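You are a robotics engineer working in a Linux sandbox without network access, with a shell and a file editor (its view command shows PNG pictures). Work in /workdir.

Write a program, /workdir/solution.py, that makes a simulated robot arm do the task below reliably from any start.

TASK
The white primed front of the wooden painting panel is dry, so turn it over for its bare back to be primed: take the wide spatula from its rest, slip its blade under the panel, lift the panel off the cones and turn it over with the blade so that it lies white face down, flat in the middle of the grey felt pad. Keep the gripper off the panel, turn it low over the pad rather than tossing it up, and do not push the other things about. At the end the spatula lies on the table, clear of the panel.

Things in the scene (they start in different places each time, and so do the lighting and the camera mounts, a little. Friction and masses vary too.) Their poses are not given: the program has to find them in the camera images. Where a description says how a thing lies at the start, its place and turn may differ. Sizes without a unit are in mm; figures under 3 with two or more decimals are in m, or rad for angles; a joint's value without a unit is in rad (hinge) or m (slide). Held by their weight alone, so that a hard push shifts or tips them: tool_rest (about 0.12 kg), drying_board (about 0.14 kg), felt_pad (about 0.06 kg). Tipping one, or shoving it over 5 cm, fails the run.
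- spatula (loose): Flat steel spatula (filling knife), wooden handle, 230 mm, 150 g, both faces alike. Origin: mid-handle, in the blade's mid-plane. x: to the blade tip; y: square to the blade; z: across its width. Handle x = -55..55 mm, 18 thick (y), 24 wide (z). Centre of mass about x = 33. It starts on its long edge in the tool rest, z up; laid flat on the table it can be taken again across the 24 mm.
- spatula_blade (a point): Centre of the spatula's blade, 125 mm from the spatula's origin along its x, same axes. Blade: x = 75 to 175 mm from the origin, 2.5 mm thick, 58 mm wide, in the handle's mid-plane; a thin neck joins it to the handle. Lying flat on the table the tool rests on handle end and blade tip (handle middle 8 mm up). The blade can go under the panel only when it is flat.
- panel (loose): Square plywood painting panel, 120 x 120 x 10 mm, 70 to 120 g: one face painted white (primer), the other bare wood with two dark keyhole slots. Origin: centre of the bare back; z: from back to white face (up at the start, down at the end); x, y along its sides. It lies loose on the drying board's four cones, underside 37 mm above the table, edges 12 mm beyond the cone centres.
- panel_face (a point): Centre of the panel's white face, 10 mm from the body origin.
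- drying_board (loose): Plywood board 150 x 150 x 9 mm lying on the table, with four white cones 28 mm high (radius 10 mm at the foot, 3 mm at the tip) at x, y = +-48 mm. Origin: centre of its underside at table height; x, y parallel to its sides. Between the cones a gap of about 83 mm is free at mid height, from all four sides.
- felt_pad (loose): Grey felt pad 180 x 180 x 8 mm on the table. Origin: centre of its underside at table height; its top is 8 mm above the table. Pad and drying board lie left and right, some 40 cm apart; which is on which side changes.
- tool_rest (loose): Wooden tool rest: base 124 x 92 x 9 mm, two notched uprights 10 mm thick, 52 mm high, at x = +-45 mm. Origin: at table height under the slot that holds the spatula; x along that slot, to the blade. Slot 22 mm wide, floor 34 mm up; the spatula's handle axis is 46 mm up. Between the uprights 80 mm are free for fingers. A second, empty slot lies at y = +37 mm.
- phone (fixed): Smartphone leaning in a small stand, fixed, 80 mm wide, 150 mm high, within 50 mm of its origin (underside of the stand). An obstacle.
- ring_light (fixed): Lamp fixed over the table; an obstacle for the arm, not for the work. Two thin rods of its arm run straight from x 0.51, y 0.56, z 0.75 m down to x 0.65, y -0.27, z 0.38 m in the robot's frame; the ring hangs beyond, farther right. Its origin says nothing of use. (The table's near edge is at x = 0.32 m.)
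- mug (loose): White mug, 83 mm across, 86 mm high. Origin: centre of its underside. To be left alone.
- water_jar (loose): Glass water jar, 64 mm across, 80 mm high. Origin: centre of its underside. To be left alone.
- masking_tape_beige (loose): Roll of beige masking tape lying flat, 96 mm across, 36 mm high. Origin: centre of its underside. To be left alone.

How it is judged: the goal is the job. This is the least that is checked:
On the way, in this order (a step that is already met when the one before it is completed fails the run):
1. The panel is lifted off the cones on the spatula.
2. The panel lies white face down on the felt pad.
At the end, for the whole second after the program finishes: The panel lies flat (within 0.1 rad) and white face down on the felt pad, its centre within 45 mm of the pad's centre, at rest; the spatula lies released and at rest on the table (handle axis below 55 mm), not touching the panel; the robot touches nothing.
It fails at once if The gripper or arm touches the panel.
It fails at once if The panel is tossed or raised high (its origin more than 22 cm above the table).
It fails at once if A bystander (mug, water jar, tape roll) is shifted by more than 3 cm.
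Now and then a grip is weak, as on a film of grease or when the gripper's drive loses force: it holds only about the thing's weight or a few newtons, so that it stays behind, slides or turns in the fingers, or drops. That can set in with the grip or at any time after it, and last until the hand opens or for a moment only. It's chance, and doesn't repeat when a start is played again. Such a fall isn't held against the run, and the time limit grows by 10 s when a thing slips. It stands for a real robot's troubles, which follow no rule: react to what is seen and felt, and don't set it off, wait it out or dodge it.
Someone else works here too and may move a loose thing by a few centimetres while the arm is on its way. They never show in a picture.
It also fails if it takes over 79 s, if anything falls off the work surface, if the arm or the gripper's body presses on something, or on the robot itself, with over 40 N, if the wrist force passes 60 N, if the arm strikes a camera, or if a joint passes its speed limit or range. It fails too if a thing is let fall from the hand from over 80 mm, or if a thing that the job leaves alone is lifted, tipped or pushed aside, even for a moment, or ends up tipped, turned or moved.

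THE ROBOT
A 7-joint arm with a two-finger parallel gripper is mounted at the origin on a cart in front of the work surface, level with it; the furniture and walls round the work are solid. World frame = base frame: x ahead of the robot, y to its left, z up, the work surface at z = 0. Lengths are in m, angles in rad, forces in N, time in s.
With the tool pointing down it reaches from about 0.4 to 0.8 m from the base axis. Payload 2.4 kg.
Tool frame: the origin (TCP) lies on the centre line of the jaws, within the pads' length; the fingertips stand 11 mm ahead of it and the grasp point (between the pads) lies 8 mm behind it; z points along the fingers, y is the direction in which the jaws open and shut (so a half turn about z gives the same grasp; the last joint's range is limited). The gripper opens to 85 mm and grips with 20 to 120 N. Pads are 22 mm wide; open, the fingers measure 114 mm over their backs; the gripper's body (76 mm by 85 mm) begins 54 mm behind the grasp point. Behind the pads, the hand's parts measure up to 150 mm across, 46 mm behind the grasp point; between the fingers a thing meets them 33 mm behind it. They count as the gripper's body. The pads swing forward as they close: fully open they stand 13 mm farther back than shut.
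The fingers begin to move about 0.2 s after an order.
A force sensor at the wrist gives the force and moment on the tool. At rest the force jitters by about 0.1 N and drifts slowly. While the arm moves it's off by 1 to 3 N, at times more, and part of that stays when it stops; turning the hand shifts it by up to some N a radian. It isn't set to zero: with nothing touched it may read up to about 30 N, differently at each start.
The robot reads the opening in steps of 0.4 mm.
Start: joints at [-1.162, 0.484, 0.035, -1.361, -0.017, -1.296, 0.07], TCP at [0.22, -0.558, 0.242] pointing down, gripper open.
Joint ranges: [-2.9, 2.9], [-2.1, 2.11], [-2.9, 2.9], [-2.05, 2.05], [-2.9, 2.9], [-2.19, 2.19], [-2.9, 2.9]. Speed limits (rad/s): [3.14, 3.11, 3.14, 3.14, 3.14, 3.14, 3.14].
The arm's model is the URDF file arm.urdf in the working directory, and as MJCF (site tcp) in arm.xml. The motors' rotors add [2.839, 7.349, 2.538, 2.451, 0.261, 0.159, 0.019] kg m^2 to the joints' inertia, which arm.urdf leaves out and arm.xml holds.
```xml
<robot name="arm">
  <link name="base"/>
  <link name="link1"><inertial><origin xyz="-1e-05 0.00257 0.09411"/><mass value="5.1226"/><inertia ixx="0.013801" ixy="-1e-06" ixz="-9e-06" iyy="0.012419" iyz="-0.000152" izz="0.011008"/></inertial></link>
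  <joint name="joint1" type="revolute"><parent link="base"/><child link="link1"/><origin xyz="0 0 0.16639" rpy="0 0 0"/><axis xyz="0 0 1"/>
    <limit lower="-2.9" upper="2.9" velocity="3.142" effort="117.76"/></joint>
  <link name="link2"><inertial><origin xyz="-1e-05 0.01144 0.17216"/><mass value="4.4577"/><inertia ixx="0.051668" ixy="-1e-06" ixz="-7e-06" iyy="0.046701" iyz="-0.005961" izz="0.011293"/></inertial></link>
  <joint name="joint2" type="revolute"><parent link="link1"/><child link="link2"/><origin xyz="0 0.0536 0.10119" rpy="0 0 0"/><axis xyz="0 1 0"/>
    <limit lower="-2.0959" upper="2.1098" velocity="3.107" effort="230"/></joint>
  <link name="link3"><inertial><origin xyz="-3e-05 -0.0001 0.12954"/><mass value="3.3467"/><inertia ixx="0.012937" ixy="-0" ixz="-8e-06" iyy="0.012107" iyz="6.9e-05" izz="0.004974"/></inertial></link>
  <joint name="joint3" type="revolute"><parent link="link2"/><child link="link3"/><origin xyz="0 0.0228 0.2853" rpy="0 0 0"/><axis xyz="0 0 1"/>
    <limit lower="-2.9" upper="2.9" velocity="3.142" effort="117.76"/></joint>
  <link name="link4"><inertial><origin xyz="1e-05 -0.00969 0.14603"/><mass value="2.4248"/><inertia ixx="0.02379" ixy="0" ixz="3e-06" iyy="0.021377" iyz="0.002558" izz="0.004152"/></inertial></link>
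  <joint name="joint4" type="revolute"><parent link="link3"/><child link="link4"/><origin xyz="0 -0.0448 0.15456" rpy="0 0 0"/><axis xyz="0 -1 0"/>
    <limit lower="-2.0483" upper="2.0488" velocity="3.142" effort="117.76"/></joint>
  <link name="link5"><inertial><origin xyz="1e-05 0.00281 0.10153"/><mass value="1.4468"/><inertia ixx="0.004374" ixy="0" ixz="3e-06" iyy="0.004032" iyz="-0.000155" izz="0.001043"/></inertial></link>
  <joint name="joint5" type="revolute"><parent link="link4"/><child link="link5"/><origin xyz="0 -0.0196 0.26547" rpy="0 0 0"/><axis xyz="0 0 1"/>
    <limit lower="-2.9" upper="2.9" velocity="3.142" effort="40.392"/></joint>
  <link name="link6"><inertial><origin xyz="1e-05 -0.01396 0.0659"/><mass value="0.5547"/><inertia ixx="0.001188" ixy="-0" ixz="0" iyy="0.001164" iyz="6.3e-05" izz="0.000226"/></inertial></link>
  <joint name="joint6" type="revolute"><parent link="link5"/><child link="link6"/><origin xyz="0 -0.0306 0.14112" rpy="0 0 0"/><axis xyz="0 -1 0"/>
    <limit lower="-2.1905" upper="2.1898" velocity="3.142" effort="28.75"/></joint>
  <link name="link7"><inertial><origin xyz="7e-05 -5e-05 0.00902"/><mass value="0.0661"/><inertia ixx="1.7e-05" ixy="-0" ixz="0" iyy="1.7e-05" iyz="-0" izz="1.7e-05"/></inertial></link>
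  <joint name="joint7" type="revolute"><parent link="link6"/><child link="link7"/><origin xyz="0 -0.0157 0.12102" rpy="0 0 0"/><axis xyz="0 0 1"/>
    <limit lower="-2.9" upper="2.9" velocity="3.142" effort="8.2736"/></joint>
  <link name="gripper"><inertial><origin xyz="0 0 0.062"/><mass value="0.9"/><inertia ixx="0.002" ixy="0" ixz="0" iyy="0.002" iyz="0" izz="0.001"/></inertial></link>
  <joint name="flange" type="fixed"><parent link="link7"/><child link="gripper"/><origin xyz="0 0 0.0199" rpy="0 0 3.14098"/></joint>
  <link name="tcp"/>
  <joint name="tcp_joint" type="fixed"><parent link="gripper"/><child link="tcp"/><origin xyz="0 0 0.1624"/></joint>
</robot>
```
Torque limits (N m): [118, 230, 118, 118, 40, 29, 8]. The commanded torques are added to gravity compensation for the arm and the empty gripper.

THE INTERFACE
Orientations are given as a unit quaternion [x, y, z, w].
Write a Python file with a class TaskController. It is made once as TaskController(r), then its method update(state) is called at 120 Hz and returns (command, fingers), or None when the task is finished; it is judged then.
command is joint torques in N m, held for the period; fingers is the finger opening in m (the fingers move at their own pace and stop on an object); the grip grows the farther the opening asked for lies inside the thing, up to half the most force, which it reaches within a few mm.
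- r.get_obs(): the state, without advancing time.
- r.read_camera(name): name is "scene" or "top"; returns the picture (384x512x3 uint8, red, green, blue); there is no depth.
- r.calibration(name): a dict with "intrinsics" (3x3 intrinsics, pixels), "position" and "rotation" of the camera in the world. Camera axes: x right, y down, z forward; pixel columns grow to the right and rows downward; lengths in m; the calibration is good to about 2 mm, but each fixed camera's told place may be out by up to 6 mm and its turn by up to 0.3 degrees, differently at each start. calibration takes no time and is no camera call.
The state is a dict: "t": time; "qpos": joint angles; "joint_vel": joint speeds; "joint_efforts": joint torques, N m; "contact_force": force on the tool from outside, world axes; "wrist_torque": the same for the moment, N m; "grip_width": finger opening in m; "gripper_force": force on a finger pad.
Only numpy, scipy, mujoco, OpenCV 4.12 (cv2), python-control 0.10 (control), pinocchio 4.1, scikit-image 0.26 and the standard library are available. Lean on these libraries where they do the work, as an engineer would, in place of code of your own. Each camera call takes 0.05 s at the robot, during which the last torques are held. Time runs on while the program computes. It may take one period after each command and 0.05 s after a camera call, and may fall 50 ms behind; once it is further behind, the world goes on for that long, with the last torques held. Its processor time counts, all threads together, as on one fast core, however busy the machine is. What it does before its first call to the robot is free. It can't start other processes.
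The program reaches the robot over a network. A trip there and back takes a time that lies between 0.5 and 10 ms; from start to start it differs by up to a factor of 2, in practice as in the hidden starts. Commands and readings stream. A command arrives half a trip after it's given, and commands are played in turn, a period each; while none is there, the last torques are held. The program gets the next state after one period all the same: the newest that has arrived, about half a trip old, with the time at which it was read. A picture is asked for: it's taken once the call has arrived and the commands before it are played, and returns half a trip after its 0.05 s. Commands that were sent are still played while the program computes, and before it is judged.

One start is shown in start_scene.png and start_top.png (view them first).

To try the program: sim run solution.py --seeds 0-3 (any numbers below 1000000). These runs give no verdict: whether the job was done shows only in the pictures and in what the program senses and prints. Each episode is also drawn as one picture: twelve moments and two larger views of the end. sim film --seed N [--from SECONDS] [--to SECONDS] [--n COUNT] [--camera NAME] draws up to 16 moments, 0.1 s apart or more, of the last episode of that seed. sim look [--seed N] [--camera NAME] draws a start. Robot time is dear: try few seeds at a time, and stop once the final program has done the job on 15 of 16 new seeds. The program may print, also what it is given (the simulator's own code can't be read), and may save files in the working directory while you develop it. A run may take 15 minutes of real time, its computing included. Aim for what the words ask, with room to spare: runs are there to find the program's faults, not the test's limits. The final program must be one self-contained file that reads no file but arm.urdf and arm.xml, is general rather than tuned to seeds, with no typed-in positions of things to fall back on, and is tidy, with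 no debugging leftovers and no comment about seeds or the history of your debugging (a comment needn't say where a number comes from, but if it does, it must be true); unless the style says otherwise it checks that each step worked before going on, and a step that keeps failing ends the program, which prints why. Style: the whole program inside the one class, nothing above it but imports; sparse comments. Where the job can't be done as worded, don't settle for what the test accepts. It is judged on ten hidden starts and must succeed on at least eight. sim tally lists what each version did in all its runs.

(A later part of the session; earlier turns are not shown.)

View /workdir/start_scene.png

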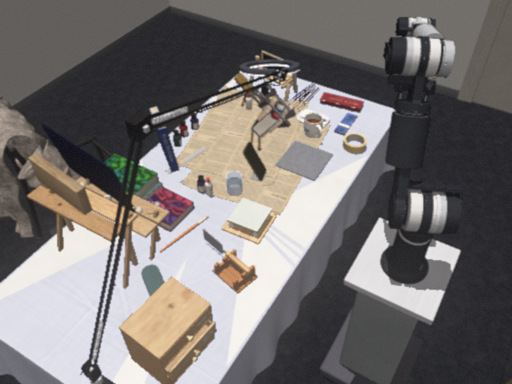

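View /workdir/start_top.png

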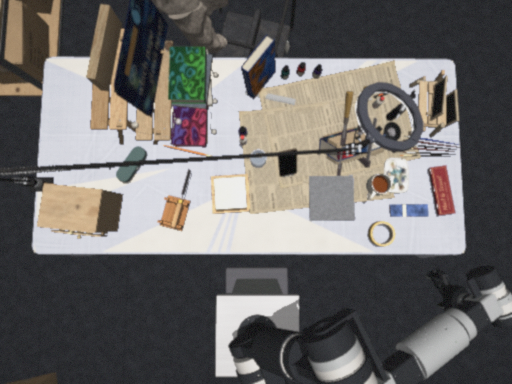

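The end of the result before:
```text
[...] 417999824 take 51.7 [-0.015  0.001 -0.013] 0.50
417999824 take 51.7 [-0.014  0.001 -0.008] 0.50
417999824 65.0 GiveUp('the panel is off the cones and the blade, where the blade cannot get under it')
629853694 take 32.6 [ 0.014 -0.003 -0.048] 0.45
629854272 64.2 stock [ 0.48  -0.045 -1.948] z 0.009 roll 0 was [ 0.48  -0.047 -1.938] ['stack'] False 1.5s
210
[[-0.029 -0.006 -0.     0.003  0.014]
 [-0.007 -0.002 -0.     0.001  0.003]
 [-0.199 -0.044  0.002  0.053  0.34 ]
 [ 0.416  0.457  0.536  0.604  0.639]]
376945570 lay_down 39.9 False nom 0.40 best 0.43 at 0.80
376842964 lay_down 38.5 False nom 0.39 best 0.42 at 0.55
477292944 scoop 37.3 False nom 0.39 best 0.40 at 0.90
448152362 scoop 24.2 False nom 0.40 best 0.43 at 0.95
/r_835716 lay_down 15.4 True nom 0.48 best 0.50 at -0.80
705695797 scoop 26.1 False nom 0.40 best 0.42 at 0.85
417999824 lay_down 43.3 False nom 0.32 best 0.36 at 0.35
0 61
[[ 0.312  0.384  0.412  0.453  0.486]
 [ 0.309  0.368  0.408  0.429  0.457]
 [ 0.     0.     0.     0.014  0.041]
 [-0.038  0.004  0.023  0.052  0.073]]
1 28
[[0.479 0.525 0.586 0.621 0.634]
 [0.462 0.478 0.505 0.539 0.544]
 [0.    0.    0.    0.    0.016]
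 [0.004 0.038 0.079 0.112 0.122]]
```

```bash
cd /workdir && cat -n solution.py | sed -n 1,480p
```

```bash
cd /workdir && cat -n solution.py | sed -n '480,$p'
```

```bash
cd /workdir && cat dev/logrun.py dev/mk.py dev/reg.py; ls dev; sim tally | tail -40
```

```text
     1	import itertools
     2	
     3	import cv2
     4	import mujoco
     5	import numpy as np
     6	from scipy.interpolate import CubicSpline, PchipInterpolator
     7	from scipy.spatial.transform import Rotation
     8	
     9	
    10	class TaskController:
    11	    """Lays the spatula flat, retakes it, scoops the panel up and tips it over on the pad.
    12	
    13	    Poses are 4x4 matrices. The spatula's frame has x to the tip and z square to the blade;
    14	    a grip is the hand's pose in that frame. Steps are generators of joint torques.
    15	    """
    16	
    17	    class Setback(Exception):
    18	        """A step went wrong in a way that another try may mend."""
    19	
    20	    class Slip(Setback):
    21	        """The grip has failed."""
    22	
    23	    class GiveUp(Exception):
    24	        """The job cannot be finished."""
    25	
    26	    FLAT_Z, SLIP_Z, CARRY_Z, HOVER_Z = 0.0085, 0.025, 0.058, 0.075
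    27	    PAD_TOP, CONE_TOP, REST_Z = 0.008, 0.037, 0.046
    28	    OPEN, FIRM = 0.06, 30.0
    29	    LAMP_RODS = np.array([[0.51, 0.56, 0.75], [0.65, -0.27, 0.38]])
    30	    ELBOWS = (-1.3, -0.9, -0.45, 0.0, 0.45, 0.9, 1.3)
    31	    SKEWS = (0.0, -0.13, 0.13, -0.26, 0.26)
    32	    DRY_FRICTION = np.array([2.2, 4.4, 2.6, 2.3, 0.7, 0.46, 0.13])
    33	    VISCOUS_FRICTION = np.array([2.0, 3.4, 2.3, 2.3, 0.33, 0.22, 0.05])
    34	
    35	    # Spheres round the robot: frame (7 is the tool), centre, radius. The last four are the fingers.
    36	    ARM = np.array([
    37	        (1, 0, .023, .15, .07), (1, 0, .023, .27, .07), (3, 0, .01, 0, .075), (3, 0, .11, 0, .075),
    38	        (3, 0, -.02, .10, .055), (3, 0, -.02, .18, .055), (3, 0, -.02, .26, .055), (4, 0, 0, .07, .048),
    39	        (5, 0, -.003, 0, .045), (5, 0, .036, 0, .045), (5, 0, .075, 0, .045), (5, 0, -.016, .06, .045),
    40	        (5, 0, -.016, .12, .045), (7, 0, 0, -.13, .045), (7, 0, 0, -.09, .048),
    41	        (7, 0, .043, -.058, .027), (7, 0, -.043, -.058, .027),
    42	        (7, 0, .012, -.022, .016), (7, 0, -.012, -.022, .016), (7, 0, .006, 0, .011), (7, 0, -.006, 0, .011)])
    43	    SPATULA = np.array([(x, 0, 0, .011) for x in (-.048, -.015, .02, .05)]
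    44	                       + [(x, y, 0, .005) for x in (.08, .11, .14, .172) for y in (-.026, 0, .026)])
    45	    PANEL = np.array([(.125 + x, y, .007, .006) for x in (-.057, 0, .057) for y in (-.057, 0, .057)])
    46	
    47	    # Rounded boxes round the things: centre, lean, half sizes, radius.
    48	    BOUNDS = {
    49	        "pad": ([0, 0, 0], 0, [.09, .09, .008], 0),
    50	        "stack": ([0, 0, 0], 0, [.068, .068, .047], 0),
    51	        "board": ([0, 0, 0], 0, [.065, .065, .037], 0),
    52	        "panel": ([0, 0, 0], 0, [.065, .065, .012], 0),
    53	        "turned": ([0, 0, 0], 0, [.065, .065, .012], 0),
    54	        "rest": ([0, .018, -.046], 0, [.062, .05, .058], 0),
    55	        "spatula": ([.06, 0, 0], 0, [.115, .03, .01], 0),
    56	        "phone": ([0, 0, .06], 0.5, [.028, .042, .085], 0),
    57	        "mug": ([0, 0, 0], 0, [.02, .02, .055], .035),
    58	        "jar": ([0, 0, 0], 0, [0, 0, .055], .035),
    59	        "tape": ([0, 0, 0], 0, [.03, .03, .022], .018)}
    60	
    61	    def __init__(self, r):
    62	        cv2.setNumThreads(1)
    63	        self.r = r
    64	        self.model = mujoco.MjModel.from_xml_path("arm.xml")
    65	        self.model.opt.gravity[:] = 0
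    66	        self.model.opt.disableflags |= mujoco.mjtDisableBit.mjDSBL_CONSTRAINT
    67	        self.data = mujoco.MjData(self.model)
    68	        self.limit = np.abs(self.model.jnt_range).min(1)
    69	        self.skew = np.cross(np.eye(3), self.model.jnt_axis[:, None])
    70	        self.flange = self.pose(self.model.body_pos[-1] + self.model.site_pos[0],
    71	                                Rotation.from_quat(self.model.body_quat[-1], scalar_first=True).as_rotvec()[2])
    72	        self.on_edge = self.pose(roll=np.pi / 2)
    73	        self.shapes = self.make_shapes()
    74	        self.keep_outs = self.make_keep_outs()
    75	        spread = np.linspace(0, 1, 20)[:, None, None] * np.outer([1, 0.5], [0.1, 0.15, 0.2, 0.2, 0.15, 0.15, 0.2])
    76	        self.bends = [np.zeros((1, 2, 7)), *np.random.default_rng(0).normal(size=(10, 20, 2, 7)) * spread]
    77	
    78	        self.things = {}
    79	        self.views = []
    80	        self.camera_shift = {"top": np.zeros(3), "scene": np.zeros(3)}
    81	        self.grip = None
    82	        self.load = None
    83	        self.fit_for_work = False
    84	        self.in_rest = True
    85	        self.trouble = None
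    86	        self.watch_force = False
    87	        self.finished = False
    88	
    89	        self.fingers = self.OPEN
    90	        self.integral = np.zeros(7)
    91	        self.wrenches = []
    92	        self.state = r.get_obs()
    93	        self.q = np.array(self.state["qpos"])
    94	        self.lookout = self.q.copy()
    95	        self.job = self.run()
    96	
    97	    def update(self, state):
    98	        self.dt = min(state["t"] - self.state["t"], 0.02)
    99	        self.state = state
   100	        torque = next(self.job, None)
   101	        return None if torque is None else (torque, self.fingers)
   102	
   103	    # ---- The job
   104	
   105	    def run(self):
   106	        failures = []
   107	        try:
   108	            yield from self.survey()
   109	            for _ in range(30):
   110	                step = self.next_step()
   111	                try:
   112	                    yield from step()
   113	                except self.Setback as why:
   114	                    print(f"{step.__name__}: {why}")
   115	                    failures.append(step.__name__)
   116	                    self.trouble = why
   117	                    if failures.count(step.__name__) > 4:
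   118	                        raise self.GiveUp(f"{step.__name__} keeps failing") from why
   119	                if self.finished:
   120	                    break
   121	            else:
   122	                raise self.GiveUp("the steps make no headway")
   123	        except self.GiveUp as why:
   124	            print("Stopped:", why)
   125	        yield from self.wait(0.3)
   126	
   127	    def next_step(self):
   128	        if self.trouble:
   129	            return self.recover
   130	        if self.grip is None:
   131	            return self.check_result if "turned" in self.things and self.lies_free() else self.take
   132	        if "turned" in self.things or not self.fit_for_work:
   133	            return self.lay_down
   134	        return self.scoop if self.load is None else self.turn_over
   135	
   136	    def survey(self):
   137	        yield from self.look()
   138	        for name, z, turn, least in (("pad", 0, 0.79, 0.4), ("stack", 0, 0.79, 0.4), ("rest", self.REST_Z, 3.14, 0.4),
   139	                                     ("phone", 0, 0.5, 0.3), ("mug", 0, 0, 0.3), ("jar", 0, 0, 0.3), ("tape", 0, 0, 0.3)):
   140	            found, score = self.search(name, self.pose([0, 0, z]), turn, self.views[:1])
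   141	            if score > least:
   142	                self.things[name] = found
   143	            elif name in ("pad", "stack", "rest"):
   144	                raise self.GiveUp(f"cannot find the {name}")
   145	            yield from self.wait(0.02)
   146	        self.align_cameras()
   147	        self.things["spatula"] = self.things["rest"] @ self.on_edge
   148	
   149	    def take(self):
   150	        """Grip the handle from above, however the spatula lies, and lift it."""
   151	        yield from self.look()
   152	        spatula = self.see_spatula()
   153	        upright = abs(spatula[2, 2]) < 0.5
   154	        fit = not upright and "turned" not in self.things and (self.lies_free() or "panel" in self.things)
   155	        grips, bonus = self.grip_options(spatula, upright, fit)
   156	        skip = ("spatula", "rest") if self.in_rest else ("spatula",)
   157	        for _ in range(4):
   158	            plan = self.choose(self.pose([[0, 0, 0.07], [0, 0, 0]]) @ (spatula @ grips)[:, None], bonus, skip)
   159	            yield from self.travel(self.feasible(plan)["q"][0])
   160	            yield from self.look()
   161	            before, spatula = spatula, self.see_spatula()
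   162	            if self.apart(before, spatula) < 0.012:
   163	                break
   164	        else:
   165	            raise self.Setback("the spatula does not stay put")
   166	        grip = grips[plan["index"]]
   167	        yield from self.line(self.raised(spatula @ grip, 0.022), 0.6)
   168	        short = yield from self.lower(0.022, 0.022)
   169	        if short > 0.011:
   170	            raise self.Setback("a finger came down on something")
   171	        if short > 0:
   172	            yield from self.line(self.raised(self.hand(), 0.004), 0.3, most=np.inf)
   173	        yield from self.clasp(0.017 if upright else 0.023)
   174	        self.grip, self.fit_for_work, self.watch_force = grip, fit, True
   175	        del self.things["spatula"]
   176	        if "panel" in self.things:
   177	            self.load = np.linalg.inv(spatula) @ self.things.pop("panel")
   178	        yield from self.line(self.raised(self.hand(), 0.003), 0.2, most=np.inf)
   179	        yield from self.lift_clear()
   180	
   181	    def lay_down(self):
   182	        """Put the spatula on a free patch; held on edge, it is leant over so that it falls flat."""
   183	        yield from self.look()
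   184	        if slip := self.grip_trouble():
   185	            raise slip
   186	        self.measure_grip()
   187	        self.track_all()
   188	        spots = self.free_spots()
   189	        upright = abs(self.grip[2, 1]) > 0.5
   190	        if upright:
   191	            rests = self.pose([[0, -0.012, 0.027], [0, 0.012, 0.027]], roll=[-0.7, 0.7]) @ self.on_edge
   192	        else:
   193	            rests = self.pose([[0, 0, self.FLAT_Z + 0.001]])
   194	        hands = (spots[:, None] @ rests @ self.grip).reshape(-1, 1, 4, 4)
   195	        plan = self.choose(self.pose([[0, 0, 0.065], [0, 0, 0]]) @ hands)
   196	        self.in_rest = self.watch_force = False
   197	        yield from self.travel(self.feasible(plan)["q"][0])
   198	        yield from self.lower(0.065)
   199	        yield from self.release(0.036 if upright else 0.05)
   200	        self.things["spatula"] = self.lying(spots[plan["index"] // len(rests)])
   201	        yield from self.line(self.hand() @ self.pose([0, 0, -0.04]), 0.8 if upright else 0.5, most=15)
   202	        self.fingers = self.OPEN
   203	        yield from self.line(self.raised(self.hand(), 0.06), 0.5)
   204	
   205	    def scoop(self):
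   206	        self.track_all()
   207	        for _ in range(4):
   208	            plan, before = self.feasible(self.plan_scoop(self.grip)), self.things["stack"]
   209	            yield from self.travel(plan["q"][0])
   210	            yield from self.look()
   211	            if self.apart(before, self.track("stack")) > 0.012:
   212	                continue
   213	            self.measure_grip()
   214	            if not self.fit_for_work:
   215	                raise self.Slip("the spatula has turned in the fingers")
   216	            yield from self.line(self.scoop_paths()[plan["index"], 1] @ self.grip, 0.6)
   217	            yield from self.look()
   218	            if self.apart(before, self.track("stack")) < 0.014:
   219	                break
   220	            yield from self.lift_clear()
   221	        else:
   222	            raise self.Setback("the drying board does not stay put")
   223	        path = self.scoop_paths()[plan["index"]] @ self.grip
   224	        yield from self.line(path[1], 0.25)
   225	        yield from self.follow(self.trace(path[1:6]), 1.7, most=5)
   226	        empty = yield from self.weigh()
   227	        yield from self.line(self.raised(path[5], self.CONE_TOP + 0.005 - self.SLIP_Z), 0.8)
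   228	        if (yield from self.weigh()) - empty < 0.04:
   229	            raise self.Setback("the blade does not bear the panel")
   230	        self.things["board"] = self.things.pop("stack")
   231	        self.load = np.linalg.inv(self.spatula()) @ self.raised(self.things["board"], self.spatula()[2, 3] + 0.00125)
   232	        yield from self.line(path[6], 0.5, laden=True)
   233	
   234	    def turn_over(self):
   235	        yield from self.look()
   236	        self.track_all()
   237	        for _ in range(4):
   238	            plan, before = self.feasible(self.plan_tip(self.grip, self.q)), self.things["pad"]
   239	            yield from self.travel(plan["q"][0], laden=True)
   240	            yield from self.look()
   241	            self.measure_load()
   242	            if self.apart(before, self.track("pad")) < 0.012:
   243	                break
   244	        else:
   245	            raise self.Setback("the pad does not stay put")
   246	        path = self.tip_path(*plan["choice"], np.linspace(0, 8, 49)) @ self.grip
   247	        yield from self.line(path[0], 0.4)
   248	        # Once the panel is tilting, going on is safer for it than going back, even with a weak grip.
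   249	        self.watch_force = False
   250	        yield from self.follow(self.trace(path[:25]), 3.4, most=15)
   251	        yield from self.follow(self.trace(path[24:37]), 1.4)
   252	        self.load = None
   253	        yield from self.wait(0.4)
   254	        self.things["turned"] = self.raised(self.things["pad"], self.PAD_TOP)
   255	        yield from self.follow(self.trace(path[36:]), 1.6, most=15)
   256	        yield from self.look()
   257	        if not self.see_turned():
   258	            raise self.Setback("the panel has not come down bare side up on the pad")
   259	
   260	    def check_result(self):
   261	        yield from self.look()
   262	        self.see_spatula()
   263	        if not self.see_turned():
   264	            raise self.Setback("the panel is no longer seen on the pad")
   265	        if self.lies_free():
   266	            off = np.hypot(*(self.things["turned"] - self.things["pad"])[:2, 3])
   267	            if off > 0.04:
   268	                raise self.GiveUp(f"the panel is turned, but lies {1000 * off:.0f} mm from the pad's centre")
   269	            print(f"Done: the panel lies bare side up, {1000 * off:.0f} mm from the pad's centre.")
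   270	            self.finished = True
   271	
   272	    def recover(self):
   273	        """Put the spatula down, where it is if that is safe; unless that goes cleanly, stand back and take stock."""
   274	        self.watch_force = self.fit_for_work = False
   275	        yield from self.wait(0.05)
   276	        clean = False
   277	        if self.grip is not None:
   278	            spatula = self.spatula()
   279	            below = self.things["rest"] @ self.on_edge if self.in_rest else self.lying(spatula)
   280	            if self.holding():
   281	                empty = self.load is None and ("stack" in self.things or "turned" in self.things)
   282	                free = self.in_rest or abs(spatula[2, 2]) > 0.95 and self.table_room(below[None])[0][0] > 0
   283	                if empty and not free:
   284	                    yield from self.lift_clear()
   285	                    self.trouble = None
   286	                    return
   287	                short = yield from self.lower(spatula[2, 3] - below[2, 3] - 0.001, moment=np.inf)
   288	                clean = empty and short < 0.012 and isinstance(self.trouble, self.Slip)
   289	            self.things["spatula"] = below
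   290	            if self.load is not None:
   291	                self.things["panel"] = below @ self.load
   292	        yield from self.release(0.05)
   293	        yield from self.line(self.raised(self.hand(), max(0.12 - self.hand()[2, 3], 0.01)), 0.7, most=20)
   294	        self.fingers = self.OPEN
   295	        if not clean:
   296	            yield from self.travel(self.lookout)
   297	            yield from self.look()
   298	            yield from self.take_stock()
   299	        self.trouble = None
   300	
   301	    def take_stock(self):
   302	        self.track_all()
   303	        board = self.things.pop("stack", None)
   304	        board = self.things.pop("board", board)
   305	        self.things.pop("panel", None)
   306	        on_cones, score = self.match_near("panel", self.raised(board, self.CONE_TOP))
   307	        if score > 0.5 and np.hypot(*(on_cones - board)[:2, 3]) < 0.025:
   308	            self.things["stack"] = board
   309	            self.things.pop("turned", None)
   310	        else:
   311	            self.things["board"] = board
   312	        yield from self.wait(0.02)
   313	        if "stack" in self.things or self.see_turned():
   314	            yield from self.find_spatula()
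   315	            return
   316	        spatula, score = self.match_near("spatula", self.things["spatula"], 0.4, 0.084)
   317	        panel, panel_score = self.match_near("panel", spatula @ self.pose([0.135, 0, 0.002]), 0.5)
   318	        x, y, _ = (np.linalg.inv(spatula) @ panel)[:3, 3]
   319	        if min(score, panel_score) < 0.35 or not 0.1 < x < 0.172 or abs(y) > 0.026:
   320	            raise self.GiveUp("the panel is off the cones and the blade, where the blade cannot get under it")
   321	        self.things.update(spatula=spatula, panel=panel)
   322	
   323	    # ---- Handling
   324	
   325	    def spatula(self):
   326	        return self.hand() @ np.linalg.inv(self.grip)
   327	
   328	    def holding(self):
   329	        return self.state["grip_width"] > 0.012
   330	
   331	    def grip_options(self, spatula, upright, for_work):
   332	        """Grips with the hand pointing down, either way round; deep and near the centre of mass if there is room."""
   333	        places = [(0.017, 0)] if self.in_rest else list(itertools.product((0.029, 0.005, -0.02), (0, 0.007)))
   334	        above = 0.002 if upright else 0.004
   335	        hands = [self.pose((spatula @ [x, 0, 0, 1])[:3] + [0, 0, above + z], self.yaw(spatula) + turn, np.pi)
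   336	                 for x, z in places for turn in (0, np.pi)]
   337	        grips = np.linalg.inv(spatula) @ hands
   338	        bonus = np.repeat(np.dot(places, [1.2, -4]), 2)
   339	        if for_work:
   340	            bonus += np.tile([self.rate_grip(grip) for grip in grips[:2]], len(places))
   341	        return grips, bonus
   342	
   343	    def lift_clear(self):
   344	        """Raise the spatula to travel height, first drawing it out if its blade is between the cones."""
   345	        spatula = self.spatula()
   346	        flat = abs(spatula[2, 2]) > 0.5
   347	        if flat and "stack" in self.things and spatula[2, 3] < 0.046:
   348	            x, y, _ = (np.linalg.inv(spatula) @ self.things["stack"])[:3, 3]
   349	            if 0 < x < 0.245 and abs(y) < 0.05:
   350	                if spatula[2, 3] > self.SLIP_Z + 0.002:
   351	                    yield from self.lower(spatula[2, 3] - self.SLIP_Z)
   352	                elif spatula[2, 3] < 0.02:
   353	                    tail_up = self.pose([0.15, 0, 0], pitch=0.045) @ self.pose([-0.15, 0, 0])
   354	                    yield from self.line(spatula @ tail_up @ self.grip, 0.5)
   355	                yield from self.line(self.pose((x - 0.26) * spatula[:3, 0] * [1, 1, 0]) @ self.hand(), 1.4)
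   356	        height = self.HOVER_Z if flat and (self.fit_for_work or spatula[2, 3] < 0.035) else 0.115
   357	        rise = (height if self.load is None else self.CARRY_Z) - self.spatula()[2, 3]
   358	        if rise > 0:
   359	            yield from self.line(self.raised(self.hand(), rise), 0.8, most=15)
   360	
   361	    def lower(self, depth, slow=0.016, moment=0.2):
   362	        """Go down, the last stretch slowly, until something is touched; returns how far short of the depth that was."""
   363	        goal = self.raised(self.hand(), -depth)
   364	        try:
   365	            if depth > slow:
   366	                yield from self.line(self.raised(goal, slow), 0.6, most=8)
   367	            yield from self.line(goal, 0.2 + min(abs(depth), slow) / 0.02, most=4, moment=moment)
   368	        except self.Setback:
   369	            if self.grip is not None and not self.holding():
   370	                raise
   371	            return self.hand()[2, 3] - goal[2, 3]
   372	        return 0.0
   373	
   374	    def clasp(self, width):
   375	        for _ in range(4):
   376	            self.fingers = 0.0
   377	            yield from self.wait(0.85)
   378	            if abs(self.state["grip_width"] - width) > 0.004:
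   379	                raise self.Setback("the fingers did not close on the handle")
   380	            if self.state["gripper_force"] > self.FIRM:
   381	                return
   382	            print("take: the grip is weak, gripping again")
   383	            yield from self.release(0.05)
   384	        raise self.Setback("the grip stays weak")
   385	
   386	    def release(self, opening):
   387	        self.grip = self.load = None
   388	        self.fingers = opening
   389	        yield from self.wait(0.6)
   390	
   391	    def blade_moments(self, count):
   392	        """The latest readings of the wrist moment that a weight on the blade increases."""
   393	        return np.array(self.wrenches[-count:])[:, 3:] @ self.grip[1, :3]
   394	
   395	    def weigh(self):
   396	        yield from self.wait(0.2)
   397	        return self.blade_moments(18).mean()
   398	
   399	    def grip_trouble(self, laden=False):
   400	        if self.grip is None:
   401	            return None
   402	        if not self.holding():
   403	            return self.Slip("the spatula has dropped")
   404	        if self.watch_force and self.state["gripper_force"] < self.FIRM:
   405	            return self.Slip("the grip has gone weak")
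   406	        if laden:
   407	            moments = self.blade_moments(30)
   408	            trend = np.polyfit(np.arange(24), moments[:24], 1)
   409	            if abs(np.polyval(trend, 27) - moments[25:].mean()) > 0.06:
   410	                return self.Slip("the load on the blade has jumped")
   411	        return None
   412	
   413	    # ---- Planning
   414	
   415	    def make_keep_outs(self):
   416	        """Rounded boxes (pose, half sizes, radius) for the lamp's rods and the fixed furniture round the work."""
   417	        a, b = self.LAMP_RODS
   418	        rod, length = b - a, np.linalg.norm(b - a)
   419	        rods = self.pose((a + b) / 2, np.arctan2(rod[1], rod[0]), np.arcsin(-rod[2] / length))
   420	        rim = np.array([[(0.70, -1, -1), (1.2, 1, 0.11)], [(0.69, 0.27, -1), (1.2, 1, 0.4)],
   421	                        [(0.36, 0.53, -1), (0.64, 1, 0.195)], [(0.635, -0.7, -1), (1.2, -0.21, 0.34)],
   422	                        [(0.595, -0.292, 0.145), (0.7, -0.262, 0.18)]])
   423	        return [(rods, [length / 2 + 0.07, 0, 0.015], 0.018)] + [(self.pose((lo + hi) / 2), (hi - lo) / 2, 0) for lo, hi in rim]
   424	
   425	    def obstacles(self, skip=()):
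   426	        return self.keep_outs + [(self.things[name] @ self.pose(centre, 0, lean), half, radius)
   427	                                 for name, (centre, lean, half, radius) in self.BOUNDS.items()
   428	                                 if name in self.things and name not in skip]
   429	
   430	    @staticmethod
   431	    def gaps(centres, radii, obstacles):
   432	        gap = np.full(centres.shape[:-1], np.inf, np.float32)
   433	        points = centres.reshape(-1, 3).T.astype(np.float32)
   434	        for T, half, rounding in obstacles:
   435	            inverse = np.linalg.inv(T).astype(np.float32)
   436	            d = np.abs(inverse[:3, :3] @ points + inverse[:3, 3:]) - np.float32(half)[:, None]
   437	            d = np.sqrt((np.maximum(d, 0) ** 2).sum(0)) + np.minimum(d.max(0), 0) - rounding
   438	            gap = np.minimum(gap, d.reshape(gap.shape))
   439	        return gap - radii
   440	
   441	    def spheres(self, q, grip=None, laden=False):
   442	        balls = self.ARM.copy()
   443	        balls[-4:, 2] += np.sign(balls[-4:, 2]) * (self.OPEN if grip is None else 0.024) / 2
   444	        if grip is not None:
   445	            held = np.vstack([self.SPATULA, self.PANEL]) if laden else self.SPATULA
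   446	            held = np.c_[np.full(len(held), 7), (held[:, :3] - grip[:3, 3]) @ grip[:3, :3], held[:, 3]]
   447	            balls = np.vstack([balls, held])
   448	        T = self.frames(q)[:, balls[:, 0].astype(int)]
   449	        return np.einsum("nsij,sj->nsi", T[..., :3, :3], balls[:, 1:4]) + T[..., :3, 3], balls[:, 4]
   450	
   451	    def margin(self, Q, obstacles, grip, laden=False, down_to_table=False):
   452	        """Room left in each posture, in m; joint limits and singularities are scaled to match."""
   453	        q = Q.reshape(-1, 7)
   454	        centres, radii = self.spheres(q, grip, laden)
   455	        small = radii < 0.02
   456	        gap = self.gaps(centres, radii, obstacles) * (1 + small)
   457	        gap = np.minimum(gap, centres[..., 2] - radii + down_to_table * (0.035 * small + 0.015 * (radii < 0.03)))
   458	        joints = np.minimum((self.limit - np.abs(q)).min(1) - 0.02, np.minimum(-q[:, 5] - 0.15, -q[:, 3] - 0.3))
   459	        return np.minimum(gap.min(1), 0.35 * joints).reshape(Q.shape[:-1])
   460	
   461	    def choose(self, paths, bonus=0.0, skip=(), grip=None, start=None):
   462	        """Pick the hand path and elbow angle that leave most room and need least motion."""
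   463	        index = np.repeat(np.arange(len(paths)), len(self.ELBOWS))
   464	        Q, reached = self.solve(paths[index], self.guess(paths[index, 0], np.tile(self.ELBOWS, len(paths))))
   465	        Q[..., 6] -= 2 * np.pi * np.round((Q[..., 6].max(1) + Q[..., 6].min(1))[:, None] / (4 * np.pi))
   466	        room = np.full(len(Q), -1.0)
   467	        if reached.any():
   468	            grip = self.grip if grip is None else grip
   469	            room[reached] = self.margin(Q[reached], self.obstacles(skip), grip, down_to_table=True).min(1)
   470	        motion = np.abs(Q[:, 0] - (self.q if start is None else start)) @ [1, 1, 1, 1, 0.7, 0.7, 0.5]
   471	        motion += np.abs(np.diff(Q, axis=1)).max(2).sum(1) + 1.5 * np.abs(Q[:, 0, 2])
   472	        worth = np.minimum(room, 0.04) + 3 * np.minimum(room - 0.015, 0) - 0.002 * motion
   473	        worth += np.broadcast_to(bonus, len(paths))[index]
   474	        best = worth.argmax()
   475	        return {"index": index[best], "q": Q[best], "room": room[best], "worth": worth[best]}
   476	
   477	    def feasible(self, plan):
   478	        if plan["room"] < -0.015:
   479	            raise self.Setback("no posture leaves enough room")
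   480	        return plan
```

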